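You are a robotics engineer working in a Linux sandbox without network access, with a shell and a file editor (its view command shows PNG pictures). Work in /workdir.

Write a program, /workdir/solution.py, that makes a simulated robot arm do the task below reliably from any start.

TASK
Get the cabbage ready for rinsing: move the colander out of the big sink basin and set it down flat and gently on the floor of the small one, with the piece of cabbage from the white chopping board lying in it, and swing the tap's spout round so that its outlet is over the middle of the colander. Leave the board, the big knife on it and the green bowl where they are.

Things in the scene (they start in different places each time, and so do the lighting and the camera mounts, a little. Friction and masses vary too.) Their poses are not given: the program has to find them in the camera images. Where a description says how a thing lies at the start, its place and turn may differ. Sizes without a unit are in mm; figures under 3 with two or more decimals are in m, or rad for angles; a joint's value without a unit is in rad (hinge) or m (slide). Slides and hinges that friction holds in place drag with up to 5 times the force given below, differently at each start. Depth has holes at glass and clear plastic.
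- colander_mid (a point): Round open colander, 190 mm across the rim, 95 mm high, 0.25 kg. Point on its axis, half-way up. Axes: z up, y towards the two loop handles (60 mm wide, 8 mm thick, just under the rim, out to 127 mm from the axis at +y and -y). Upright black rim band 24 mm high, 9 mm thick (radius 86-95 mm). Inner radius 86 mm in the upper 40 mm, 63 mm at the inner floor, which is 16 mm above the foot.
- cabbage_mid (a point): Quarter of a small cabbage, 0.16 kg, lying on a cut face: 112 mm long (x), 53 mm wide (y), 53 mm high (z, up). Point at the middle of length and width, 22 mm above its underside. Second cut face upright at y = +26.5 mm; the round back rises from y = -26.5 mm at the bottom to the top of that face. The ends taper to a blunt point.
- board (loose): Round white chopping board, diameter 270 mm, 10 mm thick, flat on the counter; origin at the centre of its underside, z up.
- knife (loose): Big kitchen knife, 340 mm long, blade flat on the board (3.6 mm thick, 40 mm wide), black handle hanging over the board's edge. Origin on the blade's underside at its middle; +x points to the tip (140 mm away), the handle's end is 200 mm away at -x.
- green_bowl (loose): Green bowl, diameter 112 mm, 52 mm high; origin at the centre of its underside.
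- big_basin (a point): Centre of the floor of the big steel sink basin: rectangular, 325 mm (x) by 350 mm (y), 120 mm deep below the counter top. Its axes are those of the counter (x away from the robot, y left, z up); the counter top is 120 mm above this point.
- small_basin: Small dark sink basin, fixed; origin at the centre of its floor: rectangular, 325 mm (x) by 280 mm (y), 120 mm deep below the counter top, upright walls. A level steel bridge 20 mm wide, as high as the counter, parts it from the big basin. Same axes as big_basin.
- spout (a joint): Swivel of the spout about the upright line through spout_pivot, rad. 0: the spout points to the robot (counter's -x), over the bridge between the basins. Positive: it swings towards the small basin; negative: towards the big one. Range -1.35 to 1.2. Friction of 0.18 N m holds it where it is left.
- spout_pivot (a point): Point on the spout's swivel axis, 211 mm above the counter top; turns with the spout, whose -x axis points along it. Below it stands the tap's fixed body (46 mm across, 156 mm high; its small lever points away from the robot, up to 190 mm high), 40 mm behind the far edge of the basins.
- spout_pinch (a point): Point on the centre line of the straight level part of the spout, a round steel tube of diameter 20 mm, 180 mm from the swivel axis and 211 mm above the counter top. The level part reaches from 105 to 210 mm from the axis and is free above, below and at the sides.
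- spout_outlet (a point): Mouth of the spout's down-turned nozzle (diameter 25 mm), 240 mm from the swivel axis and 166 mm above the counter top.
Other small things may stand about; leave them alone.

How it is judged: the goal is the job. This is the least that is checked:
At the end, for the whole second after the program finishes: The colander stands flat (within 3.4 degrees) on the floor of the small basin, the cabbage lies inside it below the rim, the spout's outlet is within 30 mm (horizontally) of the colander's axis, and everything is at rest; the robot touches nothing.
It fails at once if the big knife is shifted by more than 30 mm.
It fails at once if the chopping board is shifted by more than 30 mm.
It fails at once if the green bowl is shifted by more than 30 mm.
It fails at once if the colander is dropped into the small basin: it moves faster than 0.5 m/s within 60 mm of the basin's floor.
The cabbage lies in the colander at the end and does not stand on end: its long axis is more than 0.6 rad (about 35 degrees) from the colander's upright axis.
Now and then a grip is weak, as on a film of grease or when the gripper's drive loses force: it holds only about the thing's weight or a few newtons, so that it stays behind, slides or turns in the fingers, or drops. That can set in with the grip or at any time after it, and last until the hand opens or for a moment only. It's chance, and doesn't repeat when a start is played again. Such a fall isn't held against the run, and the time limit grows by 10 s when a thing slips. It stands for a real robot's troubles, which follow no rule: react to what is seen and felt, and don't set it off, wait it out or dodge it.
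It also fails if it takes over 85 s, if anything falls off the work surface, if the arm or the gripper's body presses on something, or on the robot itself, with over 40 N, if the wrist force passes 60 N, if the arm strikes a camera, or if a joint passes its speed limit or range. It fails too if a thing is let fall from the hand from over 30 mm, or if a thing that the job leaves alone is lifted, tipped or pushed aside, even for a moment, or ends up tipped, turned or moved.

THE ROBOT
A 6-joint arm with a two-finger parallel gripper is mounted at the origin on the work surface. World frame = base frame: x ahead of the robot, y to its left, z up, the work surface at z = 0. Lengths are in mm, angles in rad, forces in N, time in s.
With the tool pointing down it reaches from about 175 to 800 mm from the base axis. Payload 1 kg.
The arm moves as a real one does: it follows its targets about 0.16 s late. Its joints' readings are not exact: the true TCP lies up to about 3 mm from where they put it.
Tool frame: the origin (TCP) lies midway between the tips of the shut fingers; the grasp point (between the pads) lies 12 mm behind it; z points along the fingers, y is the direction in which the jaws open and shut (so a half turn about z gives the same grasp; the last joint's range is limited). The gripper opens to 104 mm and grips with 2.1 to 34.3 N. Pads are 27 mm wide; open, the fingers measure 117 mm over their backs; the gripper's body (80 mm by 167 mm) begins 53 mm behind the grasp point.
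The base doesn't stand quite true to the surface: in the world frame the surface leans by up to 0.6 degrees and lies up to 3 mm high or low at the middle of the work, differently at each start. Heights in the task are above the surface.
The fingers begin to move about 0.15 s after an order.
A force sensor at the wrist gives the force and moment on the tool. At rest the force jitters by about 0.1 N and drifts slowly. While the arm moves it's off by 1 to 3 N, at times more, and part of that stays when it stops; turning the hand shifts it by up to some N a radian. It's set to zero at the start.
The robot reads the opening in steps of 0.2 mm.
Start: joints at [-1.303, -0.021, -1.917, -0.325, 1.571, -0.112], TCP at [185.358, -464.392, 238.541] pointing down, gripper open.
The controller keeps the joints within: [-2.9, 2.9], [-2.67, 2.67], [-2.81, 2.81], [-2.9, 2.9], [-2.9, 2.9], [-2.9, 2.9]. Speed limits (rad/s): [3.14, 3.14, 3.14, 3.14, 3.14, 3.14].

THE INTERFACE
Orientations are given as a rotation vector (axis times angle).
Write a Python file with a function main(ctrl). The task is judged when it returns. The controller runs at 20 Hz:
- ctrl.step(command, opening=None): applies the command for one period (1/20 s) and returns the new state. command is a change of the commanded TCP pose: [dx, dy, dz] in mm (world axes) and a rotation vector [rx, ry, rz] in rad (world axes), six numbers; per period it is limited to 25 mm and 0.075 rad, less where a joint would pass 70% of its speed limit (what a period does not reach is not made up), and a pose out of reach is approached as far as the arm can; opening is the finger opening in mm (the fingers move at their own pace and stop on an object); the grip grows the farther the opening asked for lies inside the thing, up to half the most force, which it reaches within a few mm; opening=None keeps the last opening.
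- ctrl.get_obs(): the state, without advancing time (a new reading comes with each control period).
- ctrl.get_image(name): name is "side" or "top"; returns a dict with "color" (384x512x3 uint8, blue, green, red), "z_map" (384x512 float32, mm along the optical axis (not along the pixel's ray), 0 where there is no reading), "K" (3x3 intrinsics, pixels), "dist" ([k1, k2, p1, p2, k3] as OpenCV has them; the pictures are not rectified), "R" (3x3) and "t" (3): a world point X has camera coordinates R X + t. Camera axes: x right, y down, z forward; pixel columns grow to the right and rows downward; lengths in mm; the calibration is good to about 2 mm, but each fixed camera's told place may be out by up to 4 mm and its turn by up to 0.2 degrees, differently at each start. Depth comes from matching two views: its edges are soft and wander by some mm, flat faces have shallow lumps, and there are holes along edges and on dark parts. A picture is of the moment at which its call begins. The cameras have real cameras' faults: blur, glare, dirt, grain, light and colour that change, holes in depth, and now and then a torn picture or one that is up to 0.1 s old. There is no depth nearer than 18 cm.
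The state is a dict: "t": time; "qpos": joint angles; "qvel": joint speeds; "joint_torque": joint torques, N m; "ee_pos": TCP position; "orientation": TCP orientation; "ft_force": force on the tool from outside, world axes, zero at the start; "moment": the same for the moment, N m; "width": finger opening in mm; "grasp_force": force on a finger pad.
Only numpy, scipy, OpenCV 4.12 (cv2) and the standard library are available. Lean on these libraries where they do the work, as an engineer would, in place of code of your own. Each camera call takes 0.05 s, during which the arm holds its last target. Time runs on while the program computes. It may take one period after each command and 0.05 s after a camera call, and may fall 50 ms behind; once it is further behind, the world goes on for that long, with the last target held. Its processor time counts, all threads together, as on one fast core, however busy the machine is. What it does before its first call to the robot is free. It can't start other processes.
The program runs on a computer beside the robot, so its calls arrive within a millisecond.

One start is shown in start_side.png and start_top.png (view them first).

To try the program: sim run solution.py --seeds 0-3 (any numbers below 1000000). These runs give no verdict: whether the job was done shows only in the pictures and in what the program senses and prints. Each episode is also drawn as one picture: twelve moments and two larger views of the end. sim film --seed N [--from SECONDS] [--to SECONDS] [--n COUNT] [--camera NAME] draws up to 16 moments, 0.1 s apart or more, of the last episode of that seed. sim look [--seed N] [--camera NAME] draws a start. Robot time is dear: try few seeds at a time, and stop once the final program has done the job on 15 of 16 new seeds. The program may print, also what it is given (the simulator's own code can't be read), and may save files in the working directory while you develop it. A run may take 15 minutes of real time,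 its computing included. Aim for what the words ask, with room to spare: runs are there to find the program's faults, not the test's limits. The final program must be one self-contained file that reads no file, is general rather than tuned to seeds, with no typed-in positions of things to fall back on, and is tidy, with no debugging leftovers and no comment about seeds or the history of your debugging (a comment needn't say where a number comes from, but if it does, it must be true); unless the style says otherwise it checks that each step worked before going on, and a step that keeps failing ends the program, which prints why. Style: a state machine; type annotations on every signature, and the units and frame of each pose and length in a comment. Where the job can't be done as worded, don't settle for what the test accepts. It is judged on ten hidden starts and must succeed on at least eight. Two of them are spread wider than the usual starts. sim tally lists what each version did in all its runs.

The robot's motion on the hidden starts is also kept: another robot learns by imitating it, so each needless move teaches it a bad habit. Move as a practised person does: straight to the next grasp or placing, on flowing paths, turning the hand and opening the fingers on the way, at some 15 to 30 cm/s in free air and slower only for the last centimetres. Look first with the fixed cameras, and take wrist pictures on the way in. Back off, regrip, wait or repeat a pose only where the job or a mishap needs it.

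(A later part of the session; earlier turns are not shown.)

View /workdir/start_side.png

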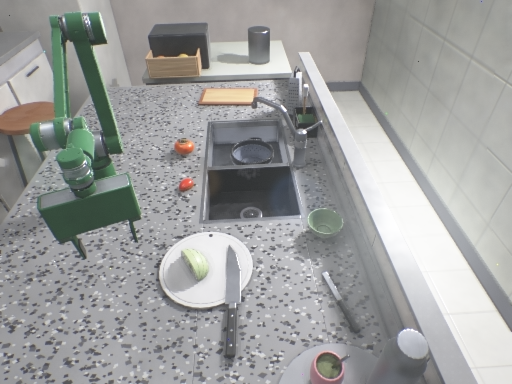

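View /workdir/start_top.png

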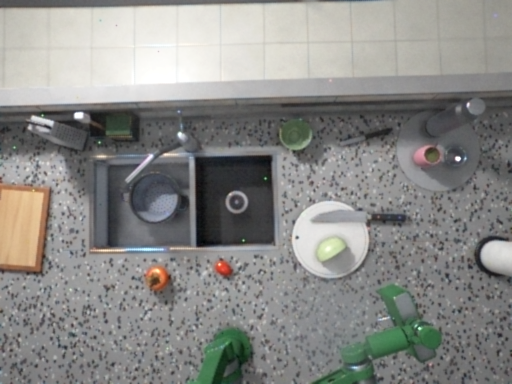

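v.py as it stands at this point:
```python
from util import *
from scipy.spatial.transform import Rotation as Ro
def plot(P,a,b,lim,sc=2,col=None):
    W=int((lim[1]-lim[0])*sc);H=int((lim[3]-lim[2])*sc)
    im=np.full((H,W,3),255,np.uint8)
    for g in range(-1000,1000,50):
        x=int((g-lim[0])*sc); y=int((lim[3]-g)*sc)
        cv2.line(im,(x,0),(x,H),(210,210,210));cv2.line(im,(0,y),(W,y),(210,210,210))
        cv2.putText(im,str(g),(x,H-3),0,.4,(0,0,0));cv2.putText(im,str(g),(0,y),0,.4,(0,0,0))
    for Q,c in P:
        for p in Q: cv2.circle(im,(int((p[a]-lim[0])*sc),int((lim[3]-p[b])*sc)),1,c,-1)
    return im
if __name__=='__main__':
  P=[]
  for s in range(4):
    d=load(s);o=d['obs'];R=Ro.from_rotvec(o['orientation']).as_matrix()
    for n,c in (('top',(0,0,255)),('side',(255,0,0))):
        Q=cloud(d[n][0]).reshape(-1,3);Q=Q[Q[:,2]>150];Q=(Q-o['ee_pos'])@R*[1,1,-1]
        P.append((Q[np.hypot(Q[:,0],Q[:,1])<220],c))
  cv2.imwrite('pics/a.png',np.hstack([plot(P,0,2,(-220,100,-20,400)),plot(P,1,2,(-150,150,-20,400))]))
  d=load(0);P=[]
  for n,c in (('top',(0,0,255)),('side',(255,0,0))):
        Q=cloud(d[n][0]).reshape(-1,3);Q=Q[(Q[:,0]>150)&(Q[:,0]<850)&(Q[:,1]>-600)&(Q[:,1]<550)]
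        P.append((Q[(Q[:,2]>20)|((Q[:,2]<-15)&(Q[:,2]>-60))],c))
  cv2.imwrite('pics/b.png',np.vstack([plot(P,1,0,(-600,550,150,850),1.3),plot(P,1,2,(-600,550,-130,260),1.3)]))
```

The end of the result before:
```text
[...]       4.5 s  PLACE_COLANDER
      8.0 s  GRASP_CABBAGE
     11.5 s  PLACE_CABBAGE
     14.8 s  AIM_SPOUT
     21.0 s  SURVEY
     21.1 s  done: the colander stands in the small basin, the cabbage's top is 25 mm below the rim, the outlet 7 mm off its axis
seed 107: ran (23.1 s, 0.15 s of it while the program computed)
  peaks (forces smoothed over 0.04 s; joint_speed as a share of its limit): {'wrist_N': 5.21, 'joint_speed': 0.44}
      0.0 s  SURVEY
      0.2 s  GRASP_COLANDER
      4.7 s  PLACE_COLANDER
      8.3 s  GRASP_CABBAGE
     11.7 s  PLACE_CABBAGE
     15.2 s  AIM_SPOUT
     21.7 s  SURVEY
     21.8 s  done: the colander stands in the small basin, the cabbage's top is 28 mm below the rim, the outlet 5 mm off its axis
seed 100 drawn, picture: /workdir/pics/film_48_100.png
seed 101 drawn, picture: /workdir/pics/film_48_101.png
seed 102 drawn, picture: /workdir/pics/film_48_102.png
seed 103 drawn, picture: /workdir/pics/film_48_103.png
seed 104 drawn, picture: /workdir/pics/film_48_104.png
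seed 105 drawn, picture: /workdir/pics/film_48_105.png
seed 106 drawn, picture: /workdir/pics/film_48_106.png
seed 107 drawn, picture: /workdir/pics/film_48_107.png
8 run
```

```bash
cd /workdir; wc -l p[1-5]*.py; grep -E '^\s*(def|class) ' solution.py | sed 's/(.*//' | sort | uniq -d; sim run solution.py --seeds 108-115 | grep -E "^seed.*ran|peaks|slip|bump|met some|stuck|not |Giv|done|ASIDE|rror|fail|stall"
python3 - <<'E'
import cv2,glob,numpy as np
T=[]
for s in range(100,116):
    im=cv2.imread(sorted(glob.glob(f'pics/film_*_{s}.png'))[-1]);c=np.hstack([im[775:1040,60:520],im[790:1055,780:1030]]);cv2.putText(c,str(s),(4,20),0,.7,(0,255,255),2);T.append(c)
cv2.imwrite('pics/a.png',np.vstack([np.hstack(T[i:i+2]) for i in range(0,8,2)]));cv2.imwrite('pics/b.png',np.vstack([np.hstack(T[i:i+2]) for i in range(8,16,2)]))
E
```

View /workdir/pics/a.png

View /workdir/pics/b.png

```text
  218 p1_head.py
  271 p2_vision.py
  245 p3_motion.py
  214 p4_plan.py
  302 p5_job.py
 1250 total
    def __init__
    def pose
seed 108: ran (23.12 s, 0.12 s of it while the program computed)
  peaks (forces smoothed over 0.04 s; joint_speed as a share of its limit): {'wrist_N': 7.0, 'joint_speed': 0.45}
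     21.8 s  done: the colander stands in the small basin, the cabbage's top is 27 mm below the rim, the outlet 5 mm off its axis
seed 109: ran (22.92 s, 0.12 s of it while the program computed)
  peaks (forces smoothed over 0.04 s; joint_speed as a share of its limit): {'wrist_N': 7.81, 'joint_speed': 0.43}
     21.6 s  done: the colander stands in the small basin, the cabbage's top is 26 mm below the rim, the outlet 1 mm off its axis
seed 110: ran (23.53 s, 0.13 s of it while the program computed)
  peaks (forces smoothed over 0.04 s; joint_speed as a share of its limit): {'wrist_N': 7.02, 'joint_speed': 0.44}
     22.2 s  done: the colander stands in the small basin, the cabbage's top is 29 mm below the rim, the outlet 5 mm off its axis
seed 111: ran (22.38 s, 0.18 s of it while the program computed)
  peaks (forces smoothed over 0.04 s; joint_speed as a share of its limit): {'wrist_N': 7.73, 'joint_speed': 0.53}
     21.1 s  done: the colander stands in the small basin, the cabbage's top is 25 mm below the rim, the outlet 0 mm off its axis
seed 112: ran (23.04 s, 0.14 s of it while the program computed)
  peaks (forces smoothed over 0.04 s; joint_speed as a share of its limit): {'wrist_N': 3.4, 'joint_speed': 0.44}
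     21.7 s  done: the colander stands in the small basin, the cabbage's top is 25 mm below the rim, the outlet 6 mm off its axis
seed 113: ran (23.17 s, 0.12 s of it while the program computed)
  peaks (forces smoothed over 0.04 s; joint_speed as a share of its limit): {'wrist_N': 2.93, 'joint_speed': 0.47}
     21.9 s  done: the colander stands in the small basin, the cabbage's top is 27 mm below the rim, the outlet 7 mm off its axis
seed 114: ran (23.22 s, 0.17 s of it while the program computed)
  peaks (forces smoothed over 0.04 s; joint_speed as a share of its limit): {'wrist_N': 4.11, 'joint_speed': 0.45}
     21.9 s  done: the colander stands in the small basin, the cabbage's top is 26 mm below the rim, the outlet 12 mm off its axis
seed 115: ran (22.81 s, 0.11 s of it while the program computed)
  peaks (forces smoothed over 0.04 s; joint_speed as a share of its limit): {'wrist_N': 5.17, 'joint_speed': 0.44}
     21.5 s  done: the colander stands in the small basin, the cabbage's top is 28 mm below the rim, the outlet 3 mm off its axis
```

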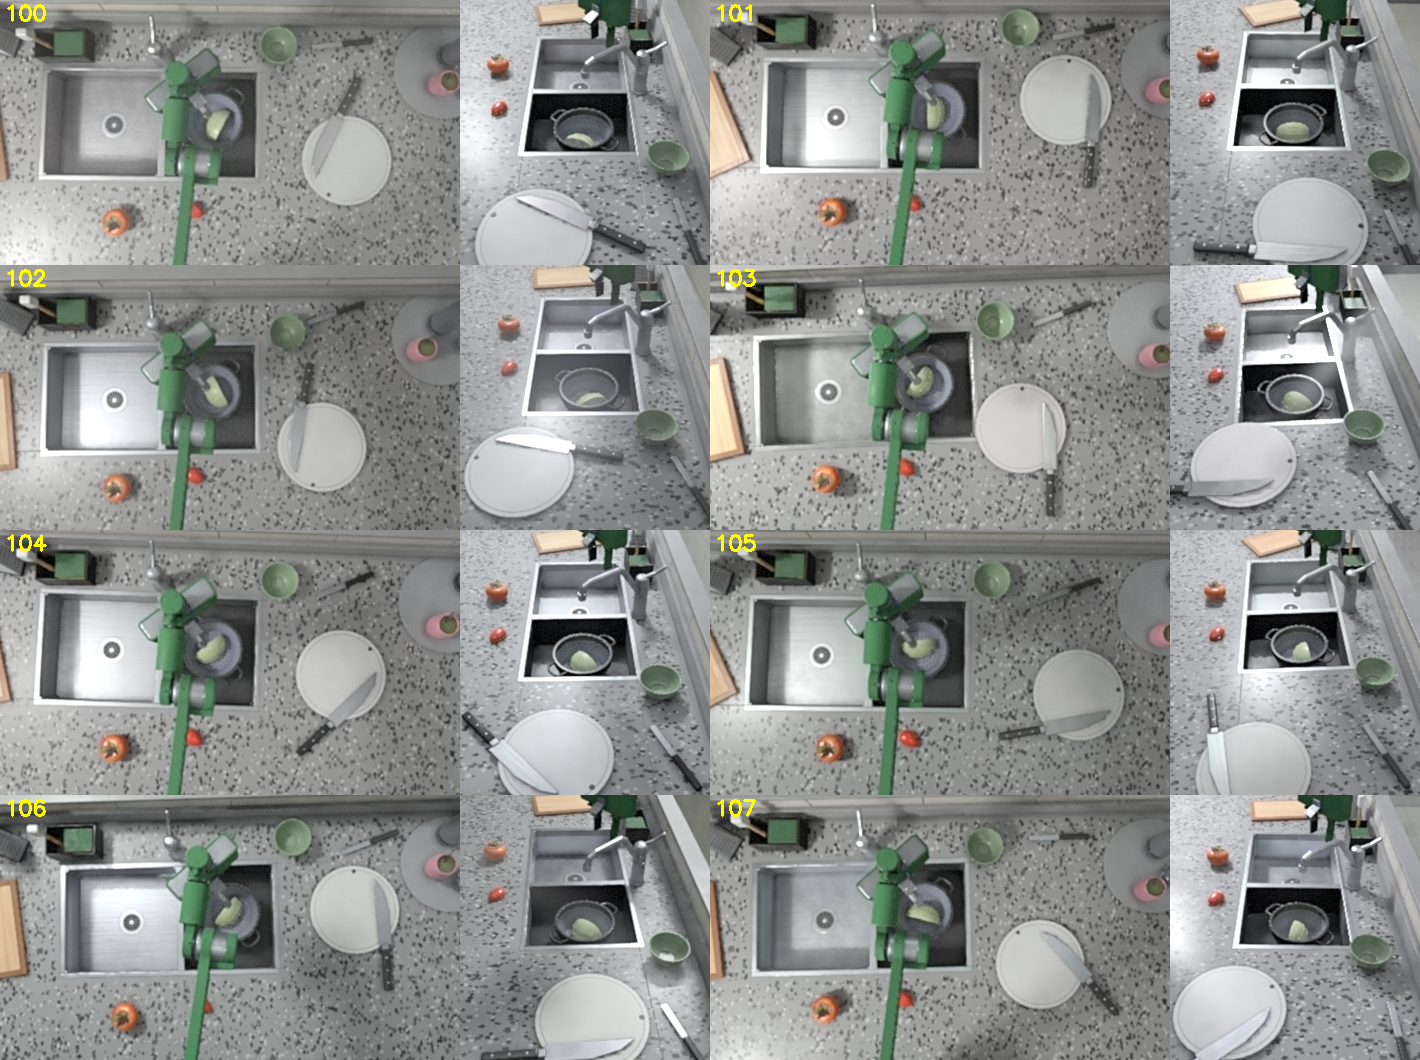

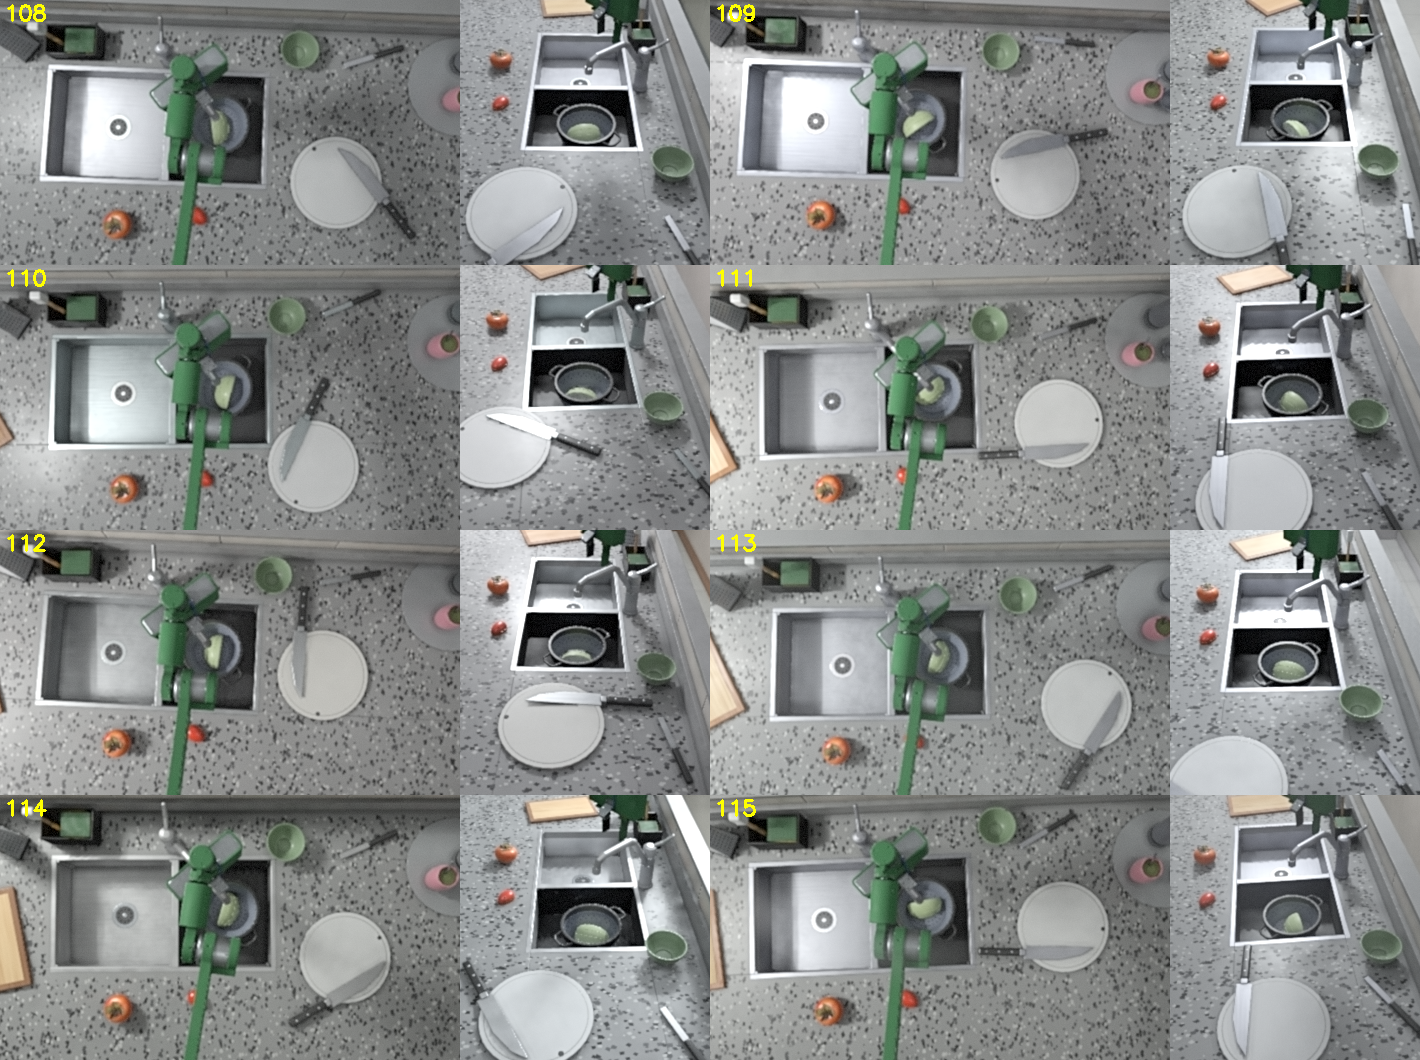

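```bash
cd /workdir; python3 - <<'E'
import pickle,cv2,numpy as np
T=[]
for s in (8,9,10,11,12,13,16,22):
    log,ims=pickle.load(open(f'logs/{s}.pkl','rb'));t=[i for n,o,i in ims if n=='top'];a,b=[cv2.cvtColor(x['color'],cv2.COLOR_BGR2GRAY) for x in (t[0],t[-1])]
    T.append(cv2.resize(np.dstack([a,b,b])[90:310,120:440],None,fx=1.5,fy=1.5))
cv2.imwrite('pics/a.png',np.vstack([np.hstack(T[i:i+4]) for i in (0,4)]))
E
sim tally | tail -4; grep -niE "seed|debug|open\(|pickle" solution.py
```

View /workdir/pics/a.png

```text
version 15, dbg.py: 1 runs, on seeds 24; peak wrist force 5 N, highest fall 1 mm, largest shift of a thing to be left alone 0 mm
version 16, dbg.py: 1 runs, on seeds 25; peak wrist force 6 N, highest fall 24 mm, largest shift of a thing to be left alone 0 mm
version 17, dbg.py: 1 runs, on seeds 26; peak wrist force 3 N, highest fall 42 mm, largest shift of a thing to be left alone 0 mm
version 18, solution.py as it stands: 16 runs, on seeds 100-115; peak wrist force 8 N, highest fall 3 mm, largest shift of a thing to be left alone 0 mm
```

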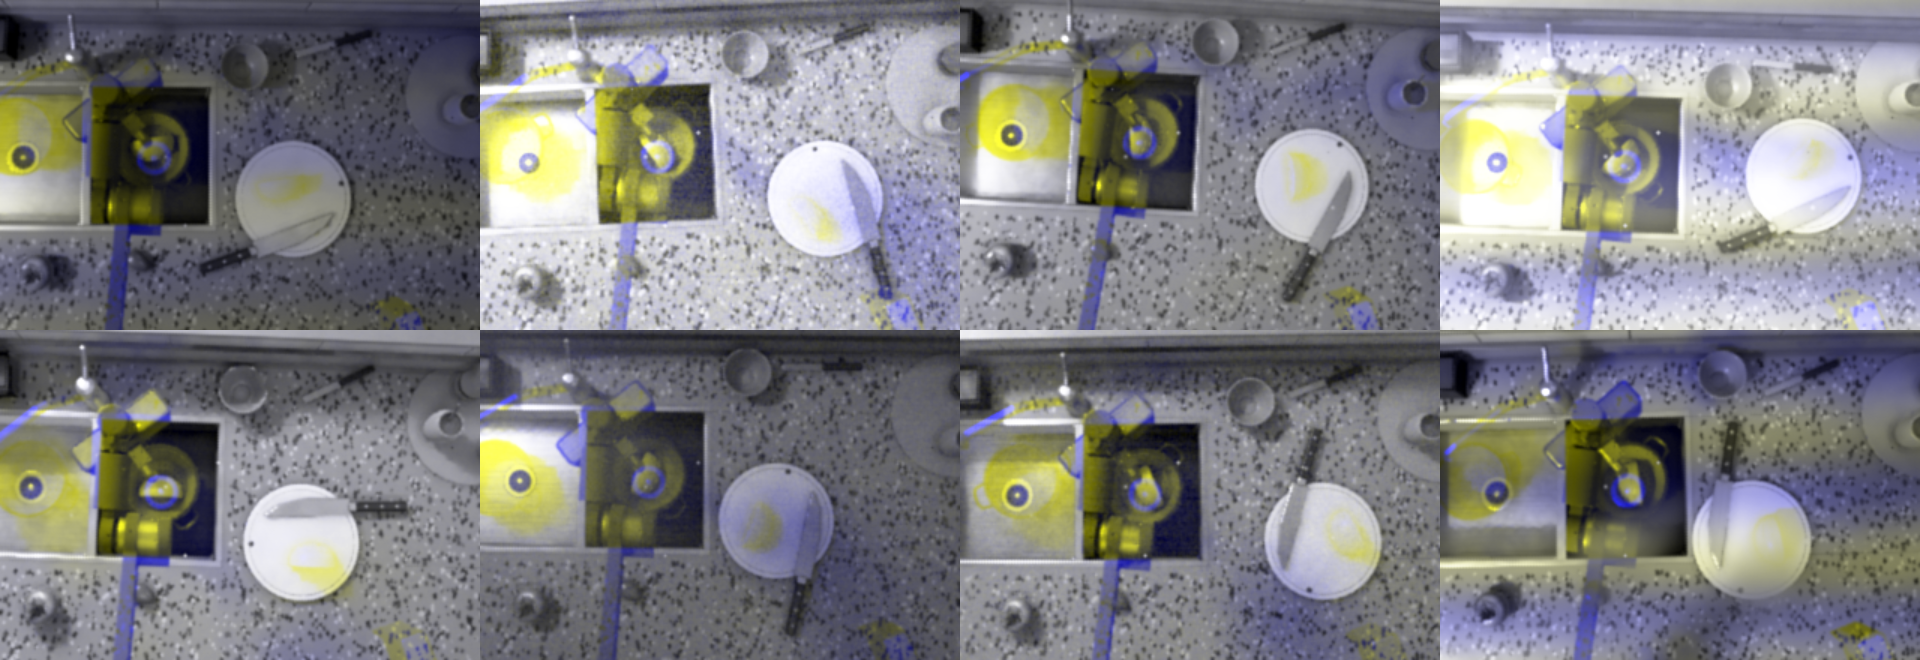

